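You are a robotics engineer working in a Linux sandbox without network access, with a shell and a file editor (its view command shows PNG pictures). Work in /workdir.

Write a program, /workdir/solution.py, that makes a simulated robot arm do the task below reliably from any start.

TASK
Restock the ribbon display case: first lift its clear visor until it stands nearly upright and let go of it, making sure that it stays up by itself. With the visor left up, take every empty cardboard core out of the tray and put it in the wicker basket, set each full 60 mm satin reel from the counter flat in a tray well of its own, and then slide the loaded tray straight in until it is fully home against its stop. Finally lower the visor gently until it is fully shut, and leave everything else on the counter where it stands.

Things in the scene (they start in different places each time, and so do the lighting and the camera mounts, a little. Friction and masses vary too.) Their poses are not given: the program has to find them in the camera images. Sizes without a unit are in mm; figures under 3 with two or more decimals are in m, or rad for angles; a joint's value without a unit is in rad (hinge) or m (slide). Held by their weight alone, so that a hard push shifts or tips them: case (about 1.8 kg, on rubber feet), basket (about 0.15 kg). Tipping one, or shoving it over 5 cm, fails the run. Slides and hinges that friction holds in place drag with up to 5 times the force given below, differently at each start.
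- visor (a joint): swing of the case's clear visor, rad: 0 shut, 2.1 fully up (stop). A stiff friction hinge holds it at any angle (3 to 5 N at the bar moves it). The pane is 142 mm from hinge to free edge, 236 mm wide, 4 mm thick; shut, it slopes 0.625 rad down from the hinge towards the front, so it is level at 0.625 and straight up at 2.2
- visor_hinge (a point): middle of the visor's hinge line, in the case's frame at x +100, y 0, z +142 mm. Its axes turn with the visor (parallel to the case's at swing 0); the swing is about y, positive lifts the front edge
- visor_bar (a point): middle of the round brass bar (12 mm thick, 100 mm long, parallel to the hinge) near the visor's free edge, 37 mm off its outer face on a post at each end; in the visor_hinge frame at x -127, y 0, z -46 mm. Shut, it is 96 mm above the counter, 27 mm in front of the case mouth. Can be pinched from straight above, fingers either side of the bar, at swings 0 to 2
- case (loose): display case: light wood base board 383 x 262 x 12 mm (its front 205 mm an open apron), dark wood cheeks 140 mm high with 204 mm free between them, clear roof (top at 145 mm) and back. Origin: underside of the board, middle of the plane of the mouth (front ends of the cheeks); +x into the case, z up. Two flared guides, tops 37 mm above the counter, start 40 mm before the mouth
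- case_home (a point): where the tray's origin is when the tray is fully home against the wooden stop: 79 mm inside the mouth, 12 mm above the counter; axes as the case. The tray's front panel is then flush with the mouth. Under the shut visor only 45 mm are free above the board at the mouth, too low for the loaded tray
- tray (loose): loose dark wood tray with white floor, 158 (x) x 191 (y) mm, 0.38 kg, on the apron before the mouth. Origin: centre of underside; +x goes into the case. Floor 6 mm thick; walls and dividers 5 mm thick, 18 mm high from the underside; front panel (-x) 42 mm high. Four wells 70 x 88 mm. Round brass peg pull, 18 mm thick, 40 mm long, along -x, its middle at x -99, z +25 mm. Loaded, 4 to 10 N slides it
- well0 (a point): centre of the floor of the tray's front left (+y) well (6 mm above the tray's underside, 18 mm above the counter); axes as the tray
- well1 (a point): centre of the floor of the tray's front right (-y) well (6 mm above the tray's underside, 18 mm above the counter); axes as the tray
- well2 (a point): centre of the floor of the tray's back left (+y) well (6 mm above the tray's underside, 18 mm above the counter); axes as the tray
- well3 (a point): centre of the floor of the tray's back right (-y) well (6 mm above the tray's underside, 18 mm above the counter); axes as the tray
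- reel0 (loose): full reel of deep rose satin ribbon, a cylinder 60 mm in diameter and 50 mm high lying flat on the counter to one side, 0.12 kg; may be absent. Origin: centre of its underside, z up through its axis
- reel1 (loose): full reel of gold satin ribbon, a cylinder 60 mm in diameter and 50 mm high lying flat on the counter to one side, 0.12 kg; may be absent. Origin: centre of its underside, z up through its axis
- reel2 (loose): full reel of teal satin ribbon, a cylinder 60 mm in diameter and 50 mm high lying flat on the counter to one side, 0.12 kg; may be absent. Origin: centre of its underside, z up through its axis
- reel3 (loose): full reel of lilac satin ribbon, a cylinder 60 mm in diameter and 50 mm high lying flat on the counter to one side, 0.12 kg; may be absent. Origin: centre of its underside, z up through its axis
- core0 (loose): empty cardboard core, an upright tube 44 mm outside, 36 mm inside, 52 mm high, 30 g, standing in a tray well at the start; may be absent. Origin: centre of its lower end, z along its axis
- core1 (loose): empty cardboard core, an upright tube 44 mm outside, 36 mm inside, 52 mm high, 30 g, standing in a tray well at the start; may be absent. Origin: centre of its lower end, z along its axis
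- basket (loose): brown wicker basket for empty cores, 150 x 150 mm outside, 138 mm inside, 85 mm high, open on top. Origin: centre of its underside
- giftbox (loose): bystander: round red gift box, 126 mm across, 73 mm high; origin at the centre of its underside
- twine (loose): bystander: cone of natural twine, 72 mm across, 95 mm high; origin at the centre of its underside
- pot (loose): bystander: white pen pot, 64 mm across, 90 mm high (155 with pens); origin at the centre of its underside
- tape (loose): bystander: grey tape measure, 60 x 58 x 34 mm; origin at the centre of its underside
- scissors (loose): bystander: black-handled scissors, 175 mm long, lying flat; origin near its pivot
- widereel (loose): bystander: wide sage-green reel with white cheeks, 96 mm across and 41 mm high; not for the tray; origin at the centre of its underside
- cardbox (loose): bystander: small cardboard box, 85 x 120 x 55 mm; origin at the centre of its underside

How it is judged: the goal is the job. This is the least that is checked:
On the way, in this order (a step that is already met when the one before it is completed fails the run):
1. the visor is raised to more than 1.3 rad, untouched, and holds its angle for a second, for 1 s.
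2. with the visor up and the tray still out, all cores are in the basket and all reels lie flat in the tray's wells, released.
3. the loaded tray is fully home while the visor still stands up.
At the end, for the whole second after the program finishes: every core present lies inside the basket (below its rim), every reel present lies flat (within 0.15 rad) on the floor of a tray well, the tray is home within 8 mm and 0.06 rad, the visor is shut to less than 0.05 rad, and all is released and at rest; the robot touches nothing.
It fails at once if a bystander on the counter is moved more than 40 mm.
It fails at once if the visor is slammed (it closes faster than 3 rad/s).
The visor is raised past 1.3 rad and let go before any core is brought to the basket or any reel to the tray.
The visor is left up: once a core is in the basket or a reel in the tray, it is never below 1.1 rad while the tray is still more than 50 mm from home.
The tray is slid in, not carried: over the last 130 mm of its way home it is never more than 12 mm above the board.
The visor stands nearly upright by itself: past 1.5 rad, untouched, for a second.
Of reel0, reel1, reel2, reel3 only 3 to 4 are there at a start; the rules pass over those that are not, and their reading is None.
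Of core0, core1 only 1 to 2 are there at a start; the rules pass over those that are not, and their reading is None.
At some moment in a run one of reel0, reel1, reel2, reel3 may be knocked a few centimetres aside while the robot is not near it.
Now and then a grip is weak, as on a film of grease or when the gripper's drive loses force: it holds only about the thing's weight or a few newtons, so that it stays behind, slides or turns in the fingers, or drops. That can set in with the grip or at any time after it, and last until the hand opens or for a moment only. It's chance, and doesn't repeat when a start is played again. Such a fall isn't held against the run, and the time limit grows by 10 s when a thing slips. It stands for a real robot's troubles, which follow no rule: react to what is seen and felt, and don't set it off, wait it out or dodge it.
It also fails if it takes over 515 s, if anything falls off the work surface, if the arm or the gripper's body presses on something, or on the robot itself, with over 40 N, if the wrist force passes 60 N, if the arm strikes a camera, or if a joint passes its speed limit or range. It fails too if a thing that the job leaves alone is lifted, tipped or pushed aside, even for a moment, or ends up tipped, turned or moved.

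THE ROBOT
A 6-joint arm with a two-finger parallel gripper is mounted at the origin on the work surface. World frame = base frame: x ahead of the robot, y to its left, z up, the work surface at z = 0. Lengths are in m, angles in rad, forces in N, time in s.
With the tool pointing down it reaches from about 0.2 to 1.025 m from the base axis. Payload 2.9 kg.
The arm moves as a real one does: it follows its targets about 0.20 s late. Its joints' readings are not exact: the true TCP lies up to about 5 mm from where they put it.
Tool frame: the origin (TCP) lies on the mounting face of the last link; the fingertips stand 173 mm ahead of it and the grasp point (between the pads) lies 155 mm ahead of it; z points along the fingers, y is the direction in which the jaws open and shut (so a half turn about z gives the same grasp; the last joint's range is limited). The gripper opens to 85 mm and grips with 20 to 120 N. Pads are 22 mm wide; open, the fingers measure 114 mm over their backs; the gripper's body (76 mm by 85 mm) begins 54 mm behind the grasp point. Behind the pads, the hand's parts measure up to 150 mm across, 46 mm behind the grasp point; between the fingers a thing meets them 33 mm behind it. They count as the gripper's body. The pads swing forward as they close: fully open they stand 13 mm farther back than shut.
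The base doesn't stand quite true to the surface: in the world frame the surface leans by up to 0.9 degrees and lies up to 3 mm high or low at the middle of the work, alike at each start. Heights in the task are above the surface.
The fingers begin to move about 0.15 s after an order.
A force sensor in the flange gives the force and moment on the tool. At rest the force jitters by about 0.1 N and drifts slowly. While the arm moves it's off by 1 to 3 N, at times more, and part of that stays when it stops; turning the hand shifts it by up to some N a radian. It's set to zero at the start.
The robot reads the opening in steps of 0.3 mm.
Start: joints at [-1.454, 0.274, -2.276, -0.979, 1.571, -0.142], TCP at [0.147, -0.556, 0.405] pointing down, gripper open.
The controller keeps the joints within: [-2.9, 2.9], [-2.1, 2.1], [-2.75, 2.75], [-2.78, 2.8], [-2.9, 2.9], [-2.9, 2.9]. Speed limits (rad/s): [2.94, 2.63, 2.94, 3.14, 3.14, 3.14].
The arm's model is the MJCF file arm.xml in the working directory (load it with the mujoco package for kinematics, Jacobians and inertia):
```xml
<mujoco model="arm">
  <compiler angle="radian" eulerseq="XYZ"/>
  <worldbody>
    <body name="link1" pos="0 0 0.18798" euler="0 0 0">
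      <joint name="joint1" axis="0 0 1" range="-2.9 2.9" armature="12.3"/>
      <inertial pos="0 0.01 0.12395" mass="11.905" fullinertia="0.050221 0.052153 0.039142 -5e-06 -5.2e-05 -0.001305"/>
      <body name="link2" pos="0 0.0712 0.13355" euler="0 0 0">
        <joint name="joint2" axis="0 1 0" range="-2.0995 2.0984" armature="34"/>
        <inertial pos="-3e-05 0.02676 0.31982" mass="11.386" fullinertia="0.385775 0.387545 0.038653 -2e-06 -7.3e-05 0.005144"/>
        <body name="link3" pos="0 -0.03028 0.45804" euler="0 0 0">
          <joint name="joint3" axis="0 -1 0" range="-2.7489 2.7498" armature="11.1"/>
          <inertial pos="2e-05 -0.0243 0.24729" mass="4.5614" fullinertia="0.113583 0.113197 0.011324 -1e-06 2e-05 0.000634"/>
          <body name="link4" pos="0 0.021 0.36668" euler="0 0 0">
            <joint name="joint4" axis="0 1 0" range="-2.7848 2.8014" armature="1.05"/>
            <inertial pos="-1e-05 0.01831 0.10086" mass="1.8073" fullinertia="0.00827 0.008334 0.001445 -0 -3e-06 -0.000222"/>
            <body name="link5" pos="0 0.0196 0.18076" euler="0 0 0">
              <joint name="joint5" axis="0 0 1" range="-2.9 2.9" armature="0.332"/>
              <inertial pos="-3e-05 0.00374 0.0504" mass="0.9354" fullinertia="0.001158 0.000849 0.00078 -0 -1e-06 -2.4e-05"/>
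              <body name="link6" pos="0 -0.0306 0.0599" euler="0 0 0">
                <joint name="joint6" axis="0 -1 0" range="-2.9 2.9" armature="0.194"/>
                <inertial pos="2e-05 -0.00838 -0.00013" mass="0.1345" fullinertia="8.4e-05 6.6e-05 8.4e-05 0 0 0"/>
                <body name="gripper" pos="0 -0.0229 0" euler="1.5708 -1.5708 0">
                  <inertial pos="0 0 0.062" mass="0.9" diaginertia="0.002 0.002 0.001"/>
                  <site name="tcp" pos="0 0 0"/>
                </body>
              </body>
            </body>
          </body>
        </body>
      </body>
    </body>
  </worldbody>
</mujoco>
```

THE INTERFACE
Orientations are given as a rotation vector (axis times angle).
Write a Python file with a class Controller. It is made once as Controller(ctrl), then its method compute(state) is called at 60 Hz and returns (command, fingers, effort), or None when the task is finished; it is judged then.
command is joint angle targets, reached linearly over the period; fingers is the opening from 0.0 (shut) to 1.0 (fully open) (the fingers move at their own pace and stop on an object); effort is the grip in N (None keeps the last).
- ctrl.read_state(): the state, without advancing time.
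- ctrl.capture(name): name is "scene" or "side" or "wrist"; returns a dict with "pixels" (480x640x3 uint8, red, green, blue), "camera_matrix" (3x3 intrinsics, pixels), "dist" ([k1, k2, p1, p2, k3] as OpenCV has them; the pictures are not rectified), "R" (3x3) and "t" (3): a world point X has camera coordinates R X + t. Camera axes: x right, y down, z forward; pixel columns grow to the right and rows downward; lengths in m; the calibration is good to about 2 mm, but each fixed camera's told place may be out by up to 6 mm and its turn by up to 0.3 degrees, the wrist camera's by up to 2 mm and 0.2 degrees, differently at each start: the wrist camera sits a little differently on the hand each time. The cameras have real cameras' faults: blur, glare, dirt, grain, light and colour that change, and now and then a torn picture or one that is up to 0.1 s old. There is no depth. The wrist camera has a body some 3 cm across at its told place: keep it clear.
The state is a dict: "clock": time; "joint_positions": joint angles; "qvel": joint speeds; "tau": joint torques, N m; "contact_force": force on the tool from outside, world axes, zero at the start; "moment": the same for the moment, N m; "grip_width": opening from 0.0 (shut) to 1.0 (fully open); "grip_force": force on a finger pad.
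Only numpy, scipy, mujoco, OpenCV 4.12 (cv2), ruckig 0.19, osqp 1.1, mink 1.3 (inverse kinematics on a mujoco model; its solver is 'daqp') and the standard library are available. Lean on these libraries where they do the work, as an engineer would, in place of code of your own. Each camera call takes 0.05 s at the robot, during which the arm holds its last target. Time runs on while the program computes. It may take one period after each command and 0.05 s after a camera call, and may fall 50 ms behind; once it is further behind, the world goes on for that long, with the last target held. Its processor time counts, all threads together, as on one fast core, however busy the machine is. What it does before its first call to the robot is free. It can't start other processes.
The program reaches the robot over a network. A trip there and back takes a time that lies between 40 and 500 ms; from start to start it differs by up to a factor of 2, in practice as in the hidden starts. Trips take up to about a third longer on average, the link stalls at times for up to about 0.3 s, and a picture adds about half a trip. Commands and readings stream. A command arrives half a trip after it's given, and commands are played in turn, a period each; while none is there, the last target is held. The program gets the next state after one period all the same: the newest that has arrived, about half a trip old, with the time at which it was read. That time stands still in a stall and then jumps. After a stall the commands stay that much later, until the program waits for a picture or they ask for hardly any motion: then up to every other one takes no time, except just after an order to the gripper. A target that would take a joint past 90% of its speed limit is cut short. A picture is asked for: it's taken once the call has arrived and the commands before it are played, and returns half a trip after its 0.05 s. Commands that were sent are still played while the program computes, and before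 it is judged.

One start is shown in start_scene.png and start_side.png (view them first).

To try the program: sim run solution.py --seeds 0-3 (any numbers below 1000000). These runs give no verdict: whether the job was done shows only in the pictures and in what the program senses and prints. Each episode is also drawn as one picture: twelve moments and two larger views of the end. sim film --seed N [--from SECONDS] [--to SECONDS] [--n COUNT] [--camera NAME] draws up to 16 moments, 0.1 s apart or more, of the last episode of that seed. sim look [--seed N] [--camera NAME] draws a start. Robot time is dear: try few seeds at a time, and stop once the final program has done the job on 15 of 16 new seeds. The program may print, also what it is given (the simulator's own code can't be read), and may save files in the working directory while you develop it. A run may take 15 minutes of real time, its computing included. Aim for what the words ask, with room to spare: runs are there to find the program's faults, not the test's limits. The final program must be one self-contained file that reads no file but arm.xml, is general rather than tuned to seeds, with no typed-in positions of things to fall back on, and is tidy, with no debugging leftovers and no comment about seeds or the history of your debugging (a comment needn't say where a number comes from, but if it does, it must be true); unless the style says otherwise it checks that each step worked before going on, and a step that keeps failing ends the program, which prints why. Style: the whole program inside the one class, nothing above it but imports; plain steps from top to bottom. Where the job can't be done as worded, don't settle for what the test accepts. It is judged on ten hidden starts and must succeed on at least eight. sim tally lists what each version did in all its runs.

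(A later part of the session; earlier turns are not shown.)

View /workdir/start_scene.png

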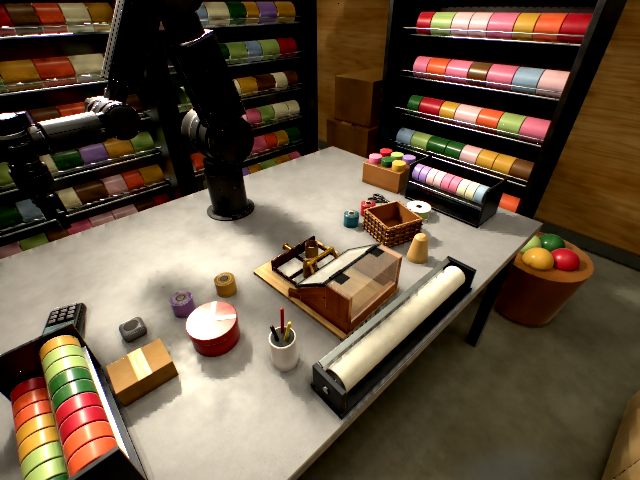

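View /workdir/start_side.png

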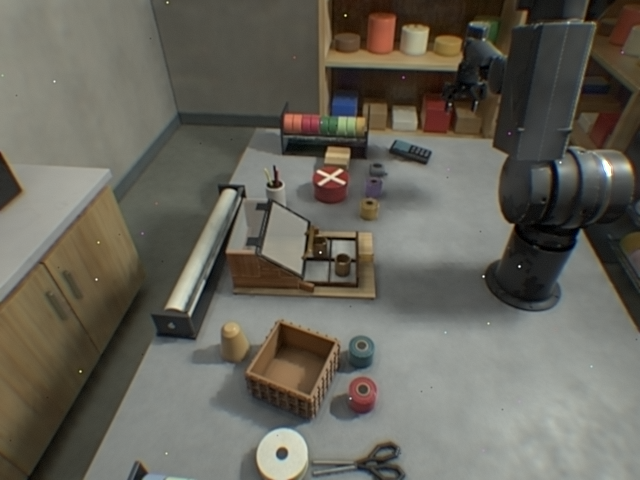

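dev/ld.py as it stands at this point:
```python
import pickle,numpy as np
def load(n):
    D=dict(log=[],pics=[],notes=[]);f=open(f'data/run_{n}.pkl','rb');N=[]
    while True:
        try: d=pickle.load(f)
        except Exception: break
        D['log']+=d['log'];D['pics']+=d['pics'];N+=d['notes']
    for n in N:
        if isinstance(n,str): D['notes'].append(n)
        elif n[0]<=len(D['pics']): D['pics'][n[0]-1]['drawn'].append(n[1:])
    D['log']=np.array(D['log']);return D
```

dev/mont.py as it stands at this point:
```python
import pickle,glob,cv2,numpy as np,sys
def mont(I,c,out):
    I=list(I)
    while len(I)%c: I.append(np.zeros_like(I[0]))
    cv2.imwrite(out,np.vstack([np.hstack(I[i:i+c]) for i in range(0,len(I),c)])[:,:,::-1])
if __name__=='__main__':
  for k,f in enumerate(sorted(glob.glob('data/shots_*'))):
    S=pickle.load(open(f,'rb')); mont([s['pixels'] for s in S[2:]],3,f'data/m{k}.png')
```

```bash
cd /workdir; cp solution.py dev/v1.py; cat > solution.py <<'E'
import cv2
import mink
import mujoco
import numpy as np
import ruckig
from scipy.optimize import least_squares
from scipy.spatial.transform import Rotation


class Controller:
    """Restocks the ribbon display case.

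    `job` is the whole task. Steps that take time are generators that yield once per control period.
    A pose is [x, y, z, yaw, pitch, roll]; that of a reel or core is taken at its middle.
    The hand is commanded by its grasp point. Things are found by fitting their outlines to
    pictures from the wrist camera.
    """

    PERIOD = 1 / 60
    GRASP_POINT = 0.155
    FINGERTIP = 0.018
    FULL_OPENING = 0.085
    GRIP_FORCE = 20.0
    UP = np.array([0.0, 0.0, 1.0])

    HINGE = np.array([0.100, 0.0, 0.142])
    BAR = np.array([-0.127, 0.0, -0.046])
    BAR_REACH = np.linalg.norm(BAR)
    HOME = 0.079
    WELLS = np.array([[0.039, 0.0465, 0.006], [0.039, -0.0465, 0.006],
                      [-0.036, 0.0465, 0.006], [-0.036, -0.0465, 0.006]])

    HOLD = 0.010  # the grasp point is this far above the middle of a standing reel or core
    CARRY = 0.125  # height of the grasp point that takes a reel over a loaded tray

    # Colour cues: weights on log red, log green, log blue and saturation.
    BRIGHT = np.array([1, 1, 1, 0]) / 3
    WARM = np.array([1.5, 0, -1.5, 0])
    RED = np.array([2.5, -2.5, 0, 0])
    VIVID = np.array([0, 0, 0, 1.5])

    def __init__(self, ctrl):
        self.ctrl = ctrl
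        model = mujoco.MjModel.from_xml_path("arm.xml")
        self.arm = mink.Configuration(model)
        self.sensed_arm = mink.Configuration(model)
        self.ik_task = mink.FrameTask("tcp", "site", position_cost=1.0, orientation_cost=0.3)
        self.build_outlines()
        self.opening = self.FULL_OPENING
        self.forces = []
        self.camera_error = np.zeros(3)
        self.filled_wells = set()
        self.steps = self.job()

    def compute(self, state):
        self.state = state
        self.forces = self.forces[-19:] + [np.array(state["contact_force"])]
        try:
            next(self.steps)
        except StopIteration:
            return None
        except RuntimeError as reason:
            print(f"Stopped at {state['clock']:.0f} s: {reason}")
            return None
        return self.arm.q.copy(), self.opening / self.FULL_OPENING, self.GRIP_FORCE

    def job(self):
        self.arm.update(np.array(self.state["joint_positions"]))
        self.point, self.turn = self.hand_pose(self.arm)
        yield from self.survey()
        yield from self.raise_visor()
        yield from self.clear_cores()
        yield from self.load_reels()
        yield from self.slide_tray_home()
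        yield from self.shut_visor()
        print(f"Done at {self.state['clock']:.0f} s")

    def note(self, *a):  #DEV
        pass  #DEV

    # ------------------------------------------------------------------ step 1: find everything

    def survey(self):
        for attempt in range(3):
            shots = []
            for x, y in ((0.43, -0.34), (0.50, 0.0), (0.43, 0.34)):
                shots.append((yield from self.look_from([x + 0.03 * attempt, y, 0.48], self.facing(0.0, 0.3))))
            if self.find_basket(shots) and (yield from self.find_case(shots[1])):
                self.reel_count = max(3, len(self.spot(self.reel, shots, 0.0)))
                self.note("reel count", self.reel_count)  #DEV
                return
        raise RuntimeError("the case and the basket were not both found")

    def find_basket(self, shots):
        yaws = np.arange(-0.78, 0.78, 0.06)
        found = [(*self.search(shot, self.basket_edges, shot["eye"] * (1, 1, 0), 0.22, yaws)[0], shot) for shot in shots]
        _, guess, shot = max(found, key=lambda entry: entry[0])
        self.basket, support = self.fit_pose([shot], self.basket_edges, guess, [0.01, 0.01, 0, 0.05, 0, 0])
        self.note("basket", self.basket, support)  #DEV
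        return support > 0.45

    def find_case(self, overview):
        """Locate the case, and find the camera's mounting error from views with the hand turned both ways."""
        ahead = overview["eye"] * (1, 1, 0) + (0.08, 0, 0)
        score, guess = self.search(overview, self.board_edges, ahead, 0.16, np.arange(-0.5, 0.51, 0.025))[0]
        if score < 0.35:
            return False
        shots = [overview]
        for turn in (1.5, 0.0, -1.5):
            shots.append((yield from self.look_from(self.at(guess, [-0.07, 0, 0.32]), self.facing(guess[3] + turn))))
        self.swing = 0.0
        edges = np.vstack([self.board_edges, self.placed(self.visor_edges, self.hinge_pose(self.swing))])
        slack = [0.01, 0.01, 0.005, 0.05, 0.005, 0.005]
        guess, _ = self.fit_pose(shots[::2], edges, guess, slack)
        left, right = (self.fit_pose([shot], edges, guess, [0.01, 0.01, 0, 0.05, 0, 0])[0] for shot in shots[1::2])
        error = np.linalg.solve((shots[1]["hand"] - shots[3]["hand"])[:2, :2], (left - right)[:2])
        error = np.r_[np.clip(error, -0.003, 0.003), 0]
        self.camera_error += error
        for shot in shots:
            shot["eye"] = shot["eye"] - shot["hand"] @ error
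        self.case, support = self.fit_pose(shots, edges, guess, slack)
        self.tray = self.moved(self.case, [-0.085, 0, 0.012])
        self.note("case", self.case, support, self.camera_error)  #DEV
        return support > 0.55

    # ------------------------------------------------------------------ step 2: raise the visor

    def raise_visor(self):
        """Lift the bar in a pinch, then push it on between loose fingers.

        A stiff hinge takes about as much force as slides the case, and a pinch near the top of the
        swing would turn every millimetre of error into a lift or a press. So the fingers slide along
        the bar: outwards at first, which eases the sideways push, then inwards, which holds the case down.
        """
        for _ in range(7):
            if self.swing < 0.95:
                yield from self.swing_visor(1.1, lambda swing: self.around_bar(swing, 0.001 - 0.0055 * swing), 0.0)
            else:
                depths = [1.1, 1.5, 1.55, 1.75, 2.04], [0.001, -0.004, -0.003, 0.008, 0.010]
                yield from self.swing_visor(2.04, lambda swing: self.around_bar(swing, np.interp(swing, *depths)), 0.019)
            yield from self.measure_visor()
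            if self.swing > 1.75:
                return
        raise RuntimeError("the visor would not stay up")

    def around_bar(self, swing, depth):
        """Hand pose with a finger on either side of the bar, `depth` deeper than a centred grasp."""
        turn = self.facing(self.case[3], np.interp(swing, [1.5, 2.0], [0.3, 0.0])) * Rotation.from_euler("z", np.pi / 2)
        return self.bar_point(swing) + turn.apply([0, 0, depth]), turn

    def swing_visor(self, goal, hand, opening):
        """Take the bar between fingers set to `opening` and follow the poses `hand(swing)` to the goal."""
        self.opening = 0.028
        if (yield from self.reach_in(*hand(self.swing), 0.04)):
            rest = self.force(10)
            yield from self.set_fingers(opening)
            trouble = lambda: self.width() < 0.006 or np.linalg.norm(self.force() - rest) > 28
            if not (yield from self.follow(hand, self.swing, goal, 0.22, trouble)):
                yield from self.settle(trouble)
            self.note("stroke", self.width(), self.force() - rest)  #DEV
            yield from self.set_fingers(0.028)
        yield from self.back_out(0.05)

    def measure_visor(self):
        """Measure the swing with the hand well clear, and the case again, which may have slid."""
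        yield from self.move(np.r_[self.point[:2], max(self.point[2], 0.36)], self.turn)
        self.opening = self.FULL_OPENING
        for attempt in range(3):
            above = yield from self.look_from(self.at(self.case, [0.03 + 0.015 * attempt, 0, 0.40]), self.facing(self.case[3]))
            shots = [above, (yield from self.look_at_case())]
            outline = lambda edges, swing: self.placed(self.placed(edges, self.hinge_pose(swing)), self.case)
            shown = lambda swing: self.visor_edges if swing < 1.3 else self.bar_edges
            guess = max(np.arange(0, 2.11, 0.015), key=lambda swing: self.support(shots, outline(shown(swing), swing), 3))
            (self.swing,), support = self.fit(shots, lambda values: outline(shown(guess), values[0]), [guess], [0.1])
            self.note("visor", self.swing, support)  #DEV
            if support > 0.5:
                return
        raise RuntimeError("the visor cannot be made out")

    def look_at_case(self):
        self.opening = self.FULL_OPENING
        for attempt in range(3):
            shot = yield from self.look_from(self.at(self.case, [-0.11 - 0.015 * attempt, 0, 0.34]), self.facing(self.case[3], 0.3))
            pose, support = self.relocate(shot, self.board_edges, self.case, 0.04, 0.1)
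            self.note("case moved", pose - self.case, support)  #DEV
            if support > 0.6:
                self.case = pose
                return shot
        raise RuntimeError("the case cannot be made out")

    # ------------------------------------------------------------------ step 3: cores to the basket

    def clear_cores(self):
        delivered, tidy, astray = 0, True, False
        for _ in range(8):
            cores = yield from self.find_cores(astray)
            if not cores:
                if astray or not delivered:
                    raise RuntimeError("a core is missing")
                return
            astray = True
            if not (yield from self.pick(self.core, cores[0], cores[1:])):
                continue
            place = self.moved(self.basket, [0.028 * (-1) ** delivered, 0, 0.006 + self.core["height"] / 2])
            turn = self.facing(self.basket[3])
            yield from self.carry([self.gate(place[:3], 0.145), np.r_[place[:2], 0.145]], turn)
            held = yield from self.check_hold(self.core)
            if self.holding():
                gap = 0.008 if tidy and held is not None else 0.05
                grasp = self.HOLD * self.UP if held is None else self.point - held[:3]
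                yield from self.probe(place[:3] + grasp + gap * self.UP, 0.04, 5)
                yield from self.set_fingers(self.width() + 0.012)
            if np.linalg.norm(self.point[:2] - place[:2]) < 0.04:
                self.opening = max(self.opening, 0.056)
                shot = yield from self.look_from(np.r_[place[:2], 0.24], turn)
                standing = self.spot(self.core, [shot], 0.006, place, 0.015)
                delivered, tidy, astray = delivered + 1, tidy and bool(standing), False
                self.note("delivered", tidy)  #DEV
            yield from self.move(np.r_[self.point[:2], 0.24], self.turn)
            yield from self.move(self.gate(self.point, 0.24), self.turn)
        raise RuntimeError("the cores keep slipping")

    def find_cores(self, astray):
        """Cores in the tray; if one has gone astray, those anywhere outside the basket."""
        for look in (self.look_at_tray, self.look_at_case):
            cores = self.spot(self.core, [(yield from look())], self.tray[2] + 0.006, self.tray, 0.12)
            if cores and not astray:
                return cores
        return (yield from self.hunt(self.core)) if astray else []

    # ------------------------------------------------------------------ step 4: reels to the tray

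    def load_reels(self):
        sides = [1, -1]
        for _ in range(12):
            reels = yield from self.check_tray()
            while sides and not reels:
                shot = yield from self.look_from([0.41, 0.33 * sides[0], 0.36], self.facing(0.0, 0.2))
                reels = [reel for reel in self.spot(self.reel, [shot], 0.0) if not self.is_seated(reel)]
                sides = sides if reels else sides[1:]
            if not reels and len(self.filled_wells) < self.reel_count:
                reels = yield from self.hunt(self.reel)
                if not reels:
                    raise RuntimeError("a reel is missing")
            if not reels:
                return
            reels.sort(key=lambda reel: np.linalg.norm(reel[:2] - self.tray[:2]))
            if (yield from self.pick(self.reel, reels[0], reels[1:])):
                yield from self.seat_reel()
        raise RuntimeError("the reels would not go into their wells")

    def look_at_tray(self):
        self.opening = self.FULL_OPENING
        yield from self.move(np.r_[self.point[:2], max(self.point[2], 0.17)], self.turn)
        for attempt in range(3):
            shot = yield from self.look_from(self.at(self.tray, [-0.015 * attempt, 0, 0.25 + 0.02 * attempt]), self.facing(self.tray[3]))
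            pose, support = self.relocate(shot, self.tray_edges, self.tray, 0.04, 0.16)
            self.note("tray", pose, support)  #DEV
            if support > 0.35:
                self.tray = pose
                return shot
        raise RuntimeError("the tray cannot be made out")

    def check_tray(self):
        """Confirm the wells that count as filled; return any other reels on the tray."""
        for look in (self.look_at_tray, self.look_at_case):
            reels = self.spot(self.reel, [(yield from look())], self.tray[2] + 0.006, self.tray, 0.13)
            confirmed = {self.well_under(reel) for reel in reels} & self.filled_wells
            self.note("in tray", *[self.within(self.tray, r[:3]) for r in reels])  #DEV
            if confirmed == self.filled_wells:
                break
        self.filled_wells = confirmed
        return [reel for reel in reels if not self.is_seated(reel)]

    def well_under(self, reel, margin=0.0):
        offsets = np.abs(self.within(self.tray, reel[:3]) - self.WELLS)[:, :2] - margin
        return next((index for index, offset in enumerate(offsets) if np.all(offset < (0.006, 0.015))), None)

    def is_seated(self, reel):
        return self.well_under(reel, 0.015) in self.filled_wells

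    def seat_reel(self):
        """Carry the held reel to a free well and lower it until it is felt to touch the floor."""
        free = [index for index in range(len(self.WELLS)) if index not in self.filled_wells]
        if not free:
            raise RuntimeError("there is a reel left but no free well")
        index = min(free, key=lambda i: np.linalg.norm(self.at(self.tray, self.WELLS[i]) - self.point) - 2 * self.WELLS[i, 0])
        middle = self.at(self.tray, self.WELLS[index] + self.reel["height"] / 2 * self.UP)
        turn = self.facing(self.tray[3])
        yield from self.carry([np.r_[middle[:2], self.CARRY]], turn)
        held = yield from self.check_hold(self.reel)
        if not self.holding():
            return
        grasp = self.HOLD * self.UP
        if held is not None:
            level = Rotation.from_rotvec(self.turn.apply([0, np.clip(held[4], -0.4, 0.4), 0]))
            grasp, turn = level.apply(self.point - held[:3]), level * turn
        seat = middle + grasp
        yield from self.move(np.r_[seat[:2], self.point[2]], turn)
        for height, speed in ((0.018, 0.04), (0.005, 0.008), (-0.008, 0.002)):
            if (yield from self.probe(seat + height * self.UP, speed, 3)):
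                break
        self.note("placed", index, self.point - seat, self.width())  #DEV
        if self.holding() and self.point[2] - seat[2] < 0.007:
            self.filled_wells.add(index)
        yield from self.set_fingers(0.072)

    # ------------------------------------------------------------------ step 5: tray home

    def slide_tray_home(self):
        """Push the front panel with a finger on either side of the peg, which also squares the tray."""
        yield from self.look_at_case()
        for _ in range(4):
            depth, side, _ = self.within(self.case, self.tray[:3])
            start, near = depth - 0.016, self.HOME - 0.005

            def hand(x):
                # The hand rises a little, so that friction on the panel does not press the tray down.
                local = [x - 0.0895, np.interp(x, [start, start + 0.08], [side, 0]), 0.038 + 0.03 * (x - start)]
                return self.at(self.case, local), self.facing(self.case[3], np.interp(x, [-0.08, 0.06], [-0.15, 0.2]))

            self.opening = 0.06
            ahead = self.rotation(self.case)[:, 0]
            if (yield from self.reach_in(*hand(start), 0.05)):
                rest = self.force(10)
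                push = lambda count=4: (rest - self.force(count)) @ ahead
                if not (yield from self.follow(hand, start, near, 0.03, lambda: push() > 18)):
                    sliding = push(20)
                    felt = yield from self.follow(hand, near, near + 0.012, 0.002, lambda: push() > sliding + 5)
                    self.note("home", felt, sliding, self.within(self.case, self.point))  #DEV
            expected = self.moved(self.case, self.within(self.case, self.point) * (1, 1, 0) + (0.0895, 0, 0.012))
            yield from self.move(self.point - 0.008 * ahead, self.turn, 0.05)
            yield from self.back_out(0.12)
            shot = yield from self.look_at_case()
            self.tray, support = self.relocate(shot, self.tray_edges, expected, 0.02, 0.08)
            self.note("tray in case", self.within(self.case, self.tray[:3]), self.tray[3] - self.case[3], support)  #DEV
            if support > 0.3 and self.within(self.case, self.tray[:3])[0] > self.HOME - 0.003:
                return
        raise RuntimeError("the tray would not go home")

    # ------------------------------------------------------------------ step 6: shut the visor

    def shut_visor(self):
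        """Draw the bar forward between loose fingers, then press it down with the fingertips."""
        for _ in range(6):
            if self.swing > 1.25:
                yield from self.swing_visor(1.05, lambda swing: self.around_bar(swing, 0.002), 0.019)
            else:
                yield from self.press_visor_down()
            yield from self.measure_visor()
            if self.swing < 0.025:
                return
        raise RuntimeError("the visor would not shut")

    def on_bar(self, swing):
        """Hand pose with the shut fingertips resting on the bar."""
        turn = self.facing(self.case[3], np.interp(swing, [0.2, 1.1], [0.15, -0.45]))
        return self.bar_point(swing) - turn.apply([0, 0, self.FINGERTIP + 0.006]), turn

    def press_visor_down(self):
        self.opening = 0.0
        point, turn = self.on_bar(self.swing)
        if (yield from self.reach_in(point - turn.apply([0, 0, 0.008]), turn, 0.03)):
            rest, near = self.force(10), min(self.swing, 0.07)
            blocked = lambda: np.linalg.norm(self.force() - rest) > 22
            yield from self.move(self.on_bar(self.swing)[0], turn, 0.015 if self.swing > near else 0.002, blocked)
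            if not (yield from self.follow(self.on_bar, self.swing, near, 0.25, blocked)):
                felt = yield from self.follow(self.on_bar, near, -0.07, 0.011, lambda: (self.force() - rest)[2] > 13)
                self.note("shut", felt, self.force() - rest)  #DEV
        yield from self.back_out(0.05)

    # ------------------------------------------------------------------ handling reels and cores

    def hunt(self, kind):
        """Look all over the counter for things that are not where they belong."""
        self.opening = self.FULL_OPENING
        yield from self.move(np.r_[self.point[:2], 0.36], self.turn)
        places = [(x, y) for x in (0.38, 0.56) for y in (-0.36, -0.12, 0.12, 0.36)]
        while places:
            place = min(places, key=lambda place: np.linalg.norm(self.point[:2] - place))
            places.remove(place)
            shot = yield from self.look_from([*place, 0.36], self.facing(0.0, 0.1))
            found = [thing for thing in self.spot(kind, [shot], 0.006)
                     if not self.is_seated(thing) and np.abs(self.within(self.basket, thing[:3])[:2]).max() > 0.075]
            if found:
                return found
        return []

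    def pick(self, kind, thing, neighbours):
        """Measure a reel or core from two heights, grip it and lift it. True if it came along."""
        self.opening = kind["diameter"] + 0.016
        yaw = self.grasp_yaw(thing, neighbours)
        turn = self.facing(yaw)
        shots = [(yield from self.look_from(self.at(np.r_[thing[:3], yaw, 0, 0], [-0.03, 0, 0.18]), turn))]
        found = self.spot(kind, shots, thing[2] - kind["height"] / 2, thing, 0.025)
        if not found:
            return False
        shots.append((yield from self.look_from(found[0][:3] + 0.075 * self.UP, turn)))
        thing, support = self.fit_pose(shots, kind["edges"], found[0], [0.01, 0.01, 0.01, 0, 0, 0])
        self.note("thing", thing, support, yaw)  #DEV
        blocked = yield from self.probe(thing[:3] + self.HOLD * self.UP, 0.04, 6)
        if not blocked:
            yield from self.set_fingers(0.0)
            self.note("grip", self.width())  #DEV
        if blocked or abs(self.width() - kind["diameter"]) > 0.005:
            yield from self.set_fingers(kind["diameter"] + 0.016)
            yield from self.back_out(0.12)
            return False
        yield from self.move(np.r_[self.point[:2], self.CARRY], turn, 0.1)
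        return True

    def grasp_yaw(self, thing, neighbours):
        """The turn of the hand that keeps it farthest from known obstacles and from clutter in the last picture."""
        seated = [self.moved(self.tray, self.WELLS[index]) for index in self.filled_wells]
        obstacles = np.vstack([self.placed(self.basket_edges, self.basket), self.placed(self.case_rims, self.case),
                               self.placed(self.panel_edge, self.tray)]
                              + [self.placed(self.ring(0.03, 0.025, self.VIVID), pose) for pose in neighbours]
                              + [self.placed(self.ring(0.03, 0.05, self.VIVID), pose) for pose in seated])[:, :3]
        clutter = cv2.blur(cv2.Canny(self.last_shot["pixels"], 60, 120), (5, 5))
        landing = np.array([[x, side * (self.opening / 2 + y), 0.005] for side in (1, -1)
                            for x in np.linspace(-0.014, 0.014, 7) for y in np.linspace(0.004, 0.02, 5)])

        def cost(yaw):
            frame = np.r_[thing[:3], yaw, 0, 0]
            local = self.within(frame, obstacles)
            local = local[local[:, 2] > self.HOLD - self.FINGERTIP]
            size = np.where(local[:, 2:] > self.HOLD + 0.035, [0.022, 0.033], [0.014, 0.015]) + (0, self.opening / 2)
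            gap = np.linalg.norm(np.maximum(np.abs(local[:, :2]) - size, 0), axis=1).min(initial=0.015)
            busy = self.sample(clutter, self.project(self.last_shot, self.at(frame, landing))[None]).mean()
            return 0.002 * abs(yaw - self.tray[3]) + 0.0002 * min(busy, 25) - gap

        return min(np.arange(-1.5, 1.51, 0.1), key=cost)

    def holding(self):
        return self.opening == 0 and self.width() > 0.035

    def carry(self, waypoints, turn):
        for point in waypoints:
            if (yield from self.move(point, turn, 0.18, lambda: not self.holding())):
                self.note("LOST", self.point)  #DEV
                return

    def check_hold(self, kind):
        """Pose of the thing in the fingers, where it may have slid or turned; None if it cannot be seen."""
        shot = yield from self.look_from(self.point, self.turn)
        if not self.holding():
            return None
        frame = np.r_[self.point - self.HOLD * self.UP, self.turn.as_euler("ZYX")[0], 0, 0]
        outline = lambda v: self.placed(kind["edges"], self.moved(frame, [v[0], 0, v[1]]) + (0, 0, 0, 0, v[2], 0))
        values, support = self.fit([shot], outline, [0, 0, 0], [0.002, 0.002, 0.02])
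        if support < 0.5:
            grid = [(x, z, pitch) for x in np.arange(-0.012, 0.013, 0.003) for z in np.arange(-0.028, 0.009, 0.004)
                    for pitch in (-0.3, -0.15, 0, 0.15, 0.3)]
            guess = max(grid, key=lambda v: self.support([shot], outline(v), 7))
            values, support = self.fit([shot], outline, guess, [0.004, 0.004, 0.1])
        self.note("held", values, support)  #DEV
        return self.moved(frame, [values[0], 0, values[1]]) + (0, 0, 0, 0, values[2], 0) if support > 0.5 else None

    def gate(self, towards, height):
        """A waypoint beside the apron, so that the camera passes clear of the raised visor."""
        side = np.sign(self.within(self.case, towards)[1])
        return np.r_[self.at(self.case, [-0.12, 0.2 * side, 0])[:2], height]

    # ------------------------------------------------------------------ arm and gripper

    @staticmethod
    def facing(yaw, tilt=0.0):
        """Hand pointing down with its camera side towards `yaw`; `tilt` swings the fingertips that way."""
        return Rotation.from_euler("ZYX", [yaw, -tilt, np.pi])

    def hand_pose(self, arm):
        frame = arm.get_transform_frame_to_world("tcp", "site")
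        turn = Rotation.from_matrix(frame.rotation().as_matrix())
        return frame.translation() + turn.apply([0, 0, self.GRASP_POINT]), turn

    def sensed_point(self):
        self.sensed_arm.update(np.array(self.state["joint_positions"]))
        return self.hand_pose(self.sensed_arm)[0]

    def force(self, count=4):
        return np.mean(self.forces[-count:], axis=0)

    def width(self):
        return self.state["grip_width"] * self.FULL_OPENING

    def aim(self, point, turn):
        """Step the joint targets towards a hand pose, well within the speed limits."""
        matrix = turn.as_matrix()
        flange = point - self.GRASP_POINT * matrix[:, 2]
        self.ik_task.set_target(mink.SE3.from_rotation_and_translation(mink.SO3.from_matrix(matrix), flange))
        for _ in range(2):
            step = mink.solve_ik(self.arm, [self.ik_task], 1.0, "daqp", damping=1e-6)
            self.arm.integrate_inplace(step / max(1.0, np.abs(step).max() / 0.017), 1.0)
        self.point, self.turn = point, turn

    def follow(self, path, start, end, speed, stop=None):
        """Run through the hand poses path(start) to path(end). True if `stop` cut it short."""
        request, timing = ruckig.InputParameter(1), ruckig.Trajectory(1)
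        request.current_position, request.target_position = [start], [end]
        request.max_velocity, request.max_acceleration, request.max_jerk = [speed], [0.9], [7.0]
        ruckig.Ruckig(1).calculate(request, timing)
        for time in np.arange(0, timing.duration, self.PERIOD):
            if stop and stop():
                return True
            self.aim(*path(timing.at_time(min(time + self.PERIOD, timing.duration))[0][0]))
            yield
        return False

    def move(self, point, turn, speed=0.35, stop=None):
        """Straight line to a hand pose. True if `stop` cut it short."""
        start, shift = self.point, np.array(point) - self.point
        first, spin = self.turn, (turn * self.turn.inv()).as_rotvec()
        length = max(np.linalg.norm(shift), 0.22 * np.linalg.norm(spin), 1e-6)
        path = lambda s: (start + s / length * shift, Rotation.from_rotvec(s / length * spin) * first)
        return (yield from self.follow(path, 0.0, length, speed, stop))

    def settle(self, stop=None):
        """Wait for the arm to catch up with its target. True if `stop` cut it short."""
        for tick in range(80):
            if stop and stop():
                return True
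            arrived = np.linalg.norm(self.sensed_point() - self.point) < 0.001
            if tick > 10 and arrived and np.abs(self.state["qvel"]).max() < 0.02:
                break
            self.aim(self.point, self.turn)
            yield
        return False

    def probe(self, point, speed, limit):
        """Move to a point unless a force of `limit` resists; if so, ease off and return True."""
        rest, way = self.force(10), (point - self.point) / np.linalg.norm(point - self.point)
        touch = lambda: (rest - self.force()) @ way > limit
        hit = (yield from self.move(point, self.turn, speed, touch)) or (yield from self.settle(touch))
        if hit:
            yield from self.move(self.sensed_point(), self.turn)
        return hit

    def reach_in(self, point, turn, distance):
        """Come from above, then along the fingers over the last `distance`. True if nothing was in the way."""
        outside = point - turn.apply([0, 0, distance])
        yield from self.move(np.r_[outside[:2], max(self.point[2], outside[2])], turn)
        yield from self.move(outside, turn)
        yield from self.settle()
        return not (yield from self.probe(point, 0.035, 6))

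    def back_out(self, distance):
        yield from self.move(self.point - self.turn.apply([0, 0, distance]), self.turn, 0.12)

    def set_fingers(self, opening):
        """Order an opening and wait until the fingers have stopped."""
        self.opening = opening
        begun, widths = self.state["clock"], []
        while self.state["clock"] - begun < 2.5:
            widths.append(self.width())
            if abs(widths[-1] - widths[0]) > 0.002 and np.ptp(widths[-15:]) < 0.0005:
                break
            yield

    # ------------------------------------------------------------------ frames

    @staticmethod
    def rotation(pose):
        return Rotation.from_euler("ZYX", pose[3:]).as_matrix()

    def at(self, pose, local):
        return np.asarray(local) @ self.rotation(pose).T + pose[:3]

    def within(self, pose, point):
        return (point - pose[:3]) @ self.rotation(pose)

    def moved(self, pose, local):
        return np.r_[self.at(pose, local), pose[3:]]

    def hinge_pose(self, swing):
        return np.r_[self.HINGE, 0, swing, 0]

    def bar_point(self, swing):
        return self.at(self.case, self.at(self.hinge_pose(swing), self.BAR))

    # ------------------------------------------------------------------ outlines
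    # An outline has one row per edge point: place (3), direction (3), the way down the side face
    # below the edge (3), radius if the edge is the flank of a rod (1), colour cue (4).
    # Seen from the camera, the cue is higher to the left of the direction.

    @staticmethod
    def line(a, b, cue, drop=0.0, radius=0.0):
        a, b = np.array(a, float), np.array(b, float)
        length = np.linalg.norm(b - a)
        count = round(length / 0.005)
        points = a + np.outer((np.arange(count) + 0.5) / count, b - a)
        return np.c_[points, np.tile([*(b - a) / length, 0, 0, -drop, radius, *cue], (count, 1))]

    @staticmethod
    def ring(radius, z, cue, drop=0.0):
        angle = np.linspace(0, 2 * np.pi, 32, endpoint=False)
        c, s = np.cos(angle), np.sin(angle)
        return np.c_[radius * c, radius * s, np.full(32, z), -s, c, np.tile([0, 0, 0, -drop, 0, *cue], (32, 1))]

    def chain(self, corners, z, cue, drop=0.0):
        return np.vstack([self.line((*a, z), (*b, z), cue, drop) for a, b in zip(corners, corners[1:])])

    def rod(self, a, b, radius, cue):
        return np.vstack([self.line(a, b, cue, radius=radius), self.line(b, a, cue, radius=radius)])

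    def placed(self, edges, pose):
        vectors = edges[:, :9].reshape(-1, 3, 3) @ self.rotation(pose).T
        vectors[:, 0] += pose[:3]
        return np.c_[vectors.reshape(-1, 9), edges[:, 9:]]

    def build_outlines(self):
        square = np.array([(1, 1), (-1, 1), (-1, -1), (1, -1), (1, 1)])
        apron = [(-0.05, 0.131), (-0.205, 0.131), (-0.205, -0.131), (-0.05, -0.131)]
        self.board_edges = self.chain(apron, 0.012, self.WARM, 0.012)
        self.case_rims = np.vstack([part for s in (1, -1) for y in (0.104 * s, 0.116 * s) for part in (
            self.line((-0.04, y + 0.014 * s, 0.037), (0, y, 0.037), self.WARM),
            self.line((0, y, 0.06), (0.1, y, 0.14), self.WARM))])

        tip, side = np.array([-0.1175, 0, -0.0823]), np.array([0, 0.1193, 0])
        pane = [0.15 * tip + side, tip + side, tip - side, 0.15 * tip - side]
        self.bar_edges = self.rod(self.BAR + (0, 0.045, 0), self.BAR - (0, 0.045, 0), 0.006, self.WARM)
        self.visor_edges = np.vstack([self.bar_edges] + [self.line(a, b, -self.BRIGHT) for a, b in zip(pane, pane[1:])])

        self.panel_edge = self.chain([(-0.079, 0.095), (-0.079, -0.095)], 0.042, -self.BRIGHT, 0.042)
        tray = [self.panel_edge]
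        for well in self.WELLS:
            corners = well[:2] + square[[1, 0, 3, 2, 1]] * (0.035, 0.044)
            front = 0.042 if well[0] < 0 else 0.018
            tray += [self.chain(corners[:4], 0.018, self.RED, 0.012), self.chain(corners[3:], front, self.RED, front - 0.006)]
        tray += [self.chain(s * square[:2] * (0.06, 0.0955), 0.018, -self.BRIGHT, 0.018) for s in (1, -1)]
        self.tray_edges = np.vstack(tray)

        self.basket_edges = np.vstack([self.chain(0.076 * square, 0.085, self.WARM),
                                       self.chain(0.069 * square, 0.085, -self.BRIGHT)])
        self.reel = {"diameter": 0.060, "height": 0.050, "support": 0.62, "edges": np.vstack([
            self.ring(0.0112, 0.025, -(self.BRIGHT + self.WARM) / 2), self.ring(0.0295, 0.025, self.VIVID)])}
        self.core = {"diameter": 0.044, "height": 0.052, "support": 0.5, "edges": np.vstack([
            self.ring(0.018, 0.026, -self.BRIGHT), self.ring(0.022, 0.026, self.WARM, 0.052)])}

    # ------------------------------------------------------------------ vision

    def look_from(self, point, turn):
        yield from self.move(point, turn)
        for _ in range(36):
            self.aim(self.point, self.turn)
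            yield
        return self.snap()

    def snap(self):
        """A wrist picture with its colour cues, and a mask of the pixels that the fingers leave clear."""
        shot = self.last_shot = self.ctrl.capture("wrist")
        smooth = cv2.GaussianBlur(cv2.medianBlur(shot["pixels"], 3).astype(np.float32), (0, 0), 0.8)
        r, g, b = cv2.split(np.log(smooth + 30))
        shot["cues"] = cv2.merge([r, g, b, cv2.max(cv2.max(r, g), b) - cv2.min(cv2.min(r, g), b)])
        shot["clear"] = np.zeros(r.shape, np.uint8)
        shot["clear"][4:-4, 4:-4] = 1
        inset = int(2000 * (self.FULL_OPENING - self.width()))
        shot["clear"][340 - inset // 2:, :200 + inset] = 0
        shot["clear"][340 - inset // 2:, 525 - inset:] = 0
        shot["hand"] = self.turn.as_matrix()
        shot["eye"] = -shot["R"].T @ shot["t"] - shot["hand"] @ self.camera_error
        return shot

    @staticmethod
    def project(shot, points):
        local = (points - shot["eye"]) @ shot["R"].T
        flat = local[..., :2] / np.maximum(local[..., 2:], 0.01)
        r2 = np.minimum((flat ** 2).sum(-1, keepdims=True), 2.0)
        k, matrix = shot["dist"], shot["camera_matrix"]
        return flat * (1 + k[0] * r2 + k[1] * r2 ** 2) * np.diag(matrix)[:2] + matrix[:2, 2]

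    @staticmethod
    def sample(image, pixels):
        return cv2.remap(image, pixels.astype(np.float32), None, cv2.INTER_LINEAR)

    @staticmethod
    def silhouette(edges, eye):
        """Where the edges show from `eye`: on the flank of a rod, at the foot of a side face that is in view."""
        points, drops = edges[:, :3], edges[:, 6:9]
        outward = np.cross(edges[:, 3:6], eye - points)
        outward /= np.linalg.norm(outward, axis=1, keepdims=True)
        return points + edges[:, 9:10] * outward + drops * ((outward * drops).sum(axis=1, keepdims=True) > 0)

    def search(self, shot, edges, centre, reach, yaws=(0.0,), count=1):
        """Slide an outline over a top-down resampling of the picture; return the best (score, pose) pairs."""
        cell, eye, top = 0.002, shot["eye"], centre[2] + np.median(edges[:, 2])
        half = int(np.linalg.norm(edges[:, :2], axis=1).max() / cell) + 12
        span = int(reach / cell)
        axis = cell * np.arange(-span - half, span + half + 1)
        x, y = np.meshgrid(centre[0] + axis, centre[1] + axis)
        pixels = self.project(shot, np.dstack([x, y, np.full_like(x, top)]))
        plan = cv2.GaussianBlur(self.sample(shot["cues"], pixels), (0, 0), 0.7)
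        clear = cv2.erode(self.sample(shot["clear"], pixels), np.ones((5, 5), np.uint8))
        cues, cue_of_edge = np.unique(edges[:, 10:], axis=0, return_inverse=True)
        fields = []
        for cue in cues:
            gy, gx = np.gradient(plan @ cue.astype(np.float32))
            field = np.dstack([gx, gy]) * (clear / (np.hypot(gx, gy) + 0.04))[..., None]
            fields.append(cv2.GaussianBlur(field, (0, 0), 0.7))
        scores = []
        for yaw in yaws:
            world = self.placed(edges, np.r_[centre[:3], yaw, 0, 0])
            rays = self.silhouette(world, eye) - eye
            spots = eye[:2] + rays[:, :2] * (top - eye[2]) / rays[:, 2:]
            col, row = np.clip(np.rint((spots - centre[:2]) / cell).astype(int) + half, 0, 2 * half).T
            stencils = np.zeros((len(cues), 2 * half + 1, 2 * half + 1, 2), np.float32)
            np.add.at(stencils, (cue_of_edge, row, col), np.c_[-world[:, 4], world[:, 3]] / len(edges))
            scores.append(sum(cv2.matchTemplate(field, stencil, cv2.TM_CCORR) for field, stencil in zip(fields, stencils)))
        scores, found = np.array(scores), []
        for _ in range(count):
            turn, row, col = np.unravel_index(scores.argmax(), scores.shape)
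            place = centre[:3] + cell * np.array([col - span, row - span, 0])
            found.append((scores[turn, row, col], np.r_[place, yaws[turn], 0, 0]))
            scores[:, max(row - 15, 0):row + 16, max(col - 15, 0):col + 16] = -1
        return found

    def match(self, shot, edges, reach):
        """For each edge point, the strongest step in its cue within `reach` pixels across the edge."""
        points = self.silhouette(edges, shot["eye"])
        pixels = self.project(shot, points)
        along = self.project(shot, points + 0.001 * edges[:, 3:6]) - pixels
        normals = np.c_[-along[:, 1], along[:, 0]] / (np.linalg.norm(along, axis=1, keepdims=True) + 1e-9)
        offsets = np.arange(-reach - 1.5, reach + 1.6, 0.25)
        probes = pixels[:, None] + offsets[:, None] * normals[:, None]
        visible = self.sample(shot["clear"], probes).all(axis=1)
        profile = np.einsum("npc,nc->np", self.sample(shot["cues"], probes), edges[:, 10:])
        fall, offsets = profile[:, :-12] - profile[:, 12:], offsets[6:-6]
        best = (fall * (1 - 0.3 * (offsets / reach) ** 2)).argmax(axis=1)
        strength = fall[np.arange(len(best)), best]
        good = visible & (strength > 0.06) & (best > 0) & (best < len(offsets) - 1)
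        return pixels + offsets[best, None] * normals, normals, good * np.clip(strength / 0.2, 0, 1), visible

    def support(self, shots, edges, reach):
        """Share of an outline that the pictures bear out."""
        _, _, weights, visible = zip(*(self.match(shot, edges, reach) for shot in shots))
        return np.sum(weights) / max(np.sum(visible), 0.45 * np.size(visible))

    def fit(self, shots, outline, start, slack):
        """Fit outline(values) to the pictures; `slack` is how far each value may be off. Return values and support."""
        start, slack = np.array(start, float), np.array(slack, float)
        basis = np.diag(slack)[slack > 0]
        step = np.zeros(len(basis))

        def misses(step):
            edges = outline(start + step @ basis)
            terms = [step]
            for shot, (hits, normals, weights, _) in zip(shots, matches):
                terms.append(weights * ((self.project(shot, self.silhouette(edges, shot["eye"])) - hits) * normals).sum(axis=1))
            return np.concatenate(terms)

        for reach in (9, 5, 3):
            matches = [self.match(shot, outline(start + step @ basis), reach) for shot in shots]
            step = least_squares(misses, step, loss="cauchy", f_scale=reach / 4, max_nfev=8).x
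        values = start + step @ basis
        return values, self.support(shots, outline(values), 2.5)

    def fit_pose(self, shots, edges, start, slack):
        return self.fit(shots, lambda pose: self.placed(edges, pose), start, slack)

    def relocate(self, shot, edges, pose, reach, turn):
        """Find again a thing that may have slid by `reach` and turned by `turn`."""
        _, guess = self.search(shot, edges, pose, reach, pose[3] + np.arange(-turn, turn + 0.001, 0.02))[0]
        return self.fit_pose([shot], edges, np.r_[guess[:4], pose[4:]], [0.01, 0.01, 0, 0.05, 0, 0])

    def spot(self, kind, shots, floor, near=None, reach=0.32):
        """Poses of the reels or cores standing at about the height `floor`."""
        things = []
        for shot in shots:
            centre = np.r_[(shot["eye"] if near is None else near)[:2], floor + kind["height"] / 2]
            for score, guess in self.search(shot, kind["edges"], centre, reach, count=6):
                if score > 0.2:
                    pose, support = self.fit_pose([shot], kind["edges"], guess, [0.01, 0.01, 0, 0, 0, 0])
                    self.note("  spot", score, pose, support)  #DEV
                    if support > kind["support"] and all(np.linalg.norm(pose[:2] - other[:2]) > 0.04 for other in things):
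                        things.append(pose)
        return things
E
cat > dev/off.py <<'E'
import sys; sys.path.insert(0,'/workdir')
import numpy as np, solution, cv2
from ld import load
from mont import mont
from scipy.spatial.transform import Rotation
np.set_printoptions(precision=4,suppress=True,linewidth=200)
class Fake:
    def capture(s,n): return dict(s.sh)
class C(solution.Controller):
    def note(s,*a): print('   ',*(f'{x:.3f}' if isinstance(x,float) else x for x in a))
    def use(s,sh):
        s.ctrl.sh=sh; s.state=dict(grip_width=sh['width']/.085,clock=0); s.point=sh['point']; s.turn=Rotation.from_matrix(sh['hand'])
        r=s.snap(); r['eye']=sh['eye']; r['dbg']=sh['pixels'].copy(); return r
    def draw(s,sh,e,col=(0,255,0)):
        for u in s.project(sh,s.silhouette(e,sh['eye'])):
            if abs(u).max()<2000: cv2.circle(sh['dbg'],tuple(np.rint(u*8).astype(int)),10,col,-1,cv2.LINE_AA,3)
def new(): return C(Fake())
def run(g):
    try:
        while True: next(g)
    except StopIteration as e: return e.value
E
cat > dev/t6.py <<'E'
from off import *
I=[]
for n in (5611,5616,5614,5617):
    s=new()
    for p in load(n)['pics']:
        if .04<p['width']<.0605 and abs(p['point'][2]-.14)<.01:
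            sh=s.use(p); s.opening=0
            def lf(*a):
                return sh
                yield
            s.look_from=lf; k=s.reel if p['width']>.05 else s.core
            print(n,p['clock'],p['width']); h=run(s.check_hold(k))
            if h is not None: s.draw(sh,s.placed(k['edges'],h))
            I.append(sh['dbg'][240:,120:600])
mont(I,4,'data/m.png')
E
python dev/t6.py
```

View /workdir/data/m.png

```text
5611 83.35 0.04357991803278689
    held [ 0.001  -0.0001  0.0338] 0.333
5611 105.4 0.04357991803278689
    held [-0.0005 -0.0026  0.014 ] 0.405
5611 130.9167 0.05894262295081968
    held [0.0016 0.0052 0.0113] 0.795
5611 159.9083 0.05894262295081968
    held [ 0.0006 -0.0027  0.0188] 0.850
5611 184.85 0.05894262295081968
    held [0.0008 0.0072 0.0819] 0.921
5616 82.2333 0.04357991803278689
    held [-0.0048 -0.0093  0.06  ] 0.329
5616 107.5083 0.05894262295081968
    held [-0.0042  0.0019  0.136 ] 0.787
5616 136.4417 0.05894262295081968
    held [-0.0029 -0.005   0.0643] 0.706
5616 162.525 0.05894262295081968
    held [-0.0039 -0.0075  0.0619] 0.704
5614 82.6333 0.04357991803278689
    held [-0.0005  0.0062  0.1676] 0.304
5614 105.4667 0.04357991803278689
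    held [-0.0002  0.0056  0.1278] 0.387
5614 130.9167 0.05894262295081968
    held [0.0002 0.0079 0.0932] 0.815
5614 159.8583 0.05894262295081968
    held [0.0025 0.0009 0.0066] 0.925
5614 185.9083 0.05894262295081968
    held [ 0.0017 -0.0014 -0.001 ] 0.829
5617 74.7833 0.04357991803278689
    held [ 0.0029 -0.0025 -0.0402] 0.331
5617 95.0583 0.04357991803278689
    held [-0.0018  0.0047  0.1805] 0.364
5617 118.0583 0.05894262295081968
    held [0.002  0.0045 0.0059] 0.995
5617 143.65 0.05894262295081968
    held [ 0.001  -0.0017  0.0256] 0.815
5617 170.1083 0.05894262295081968
    held [ 0.0019 -0.0025  0.017 ] 0.831
```

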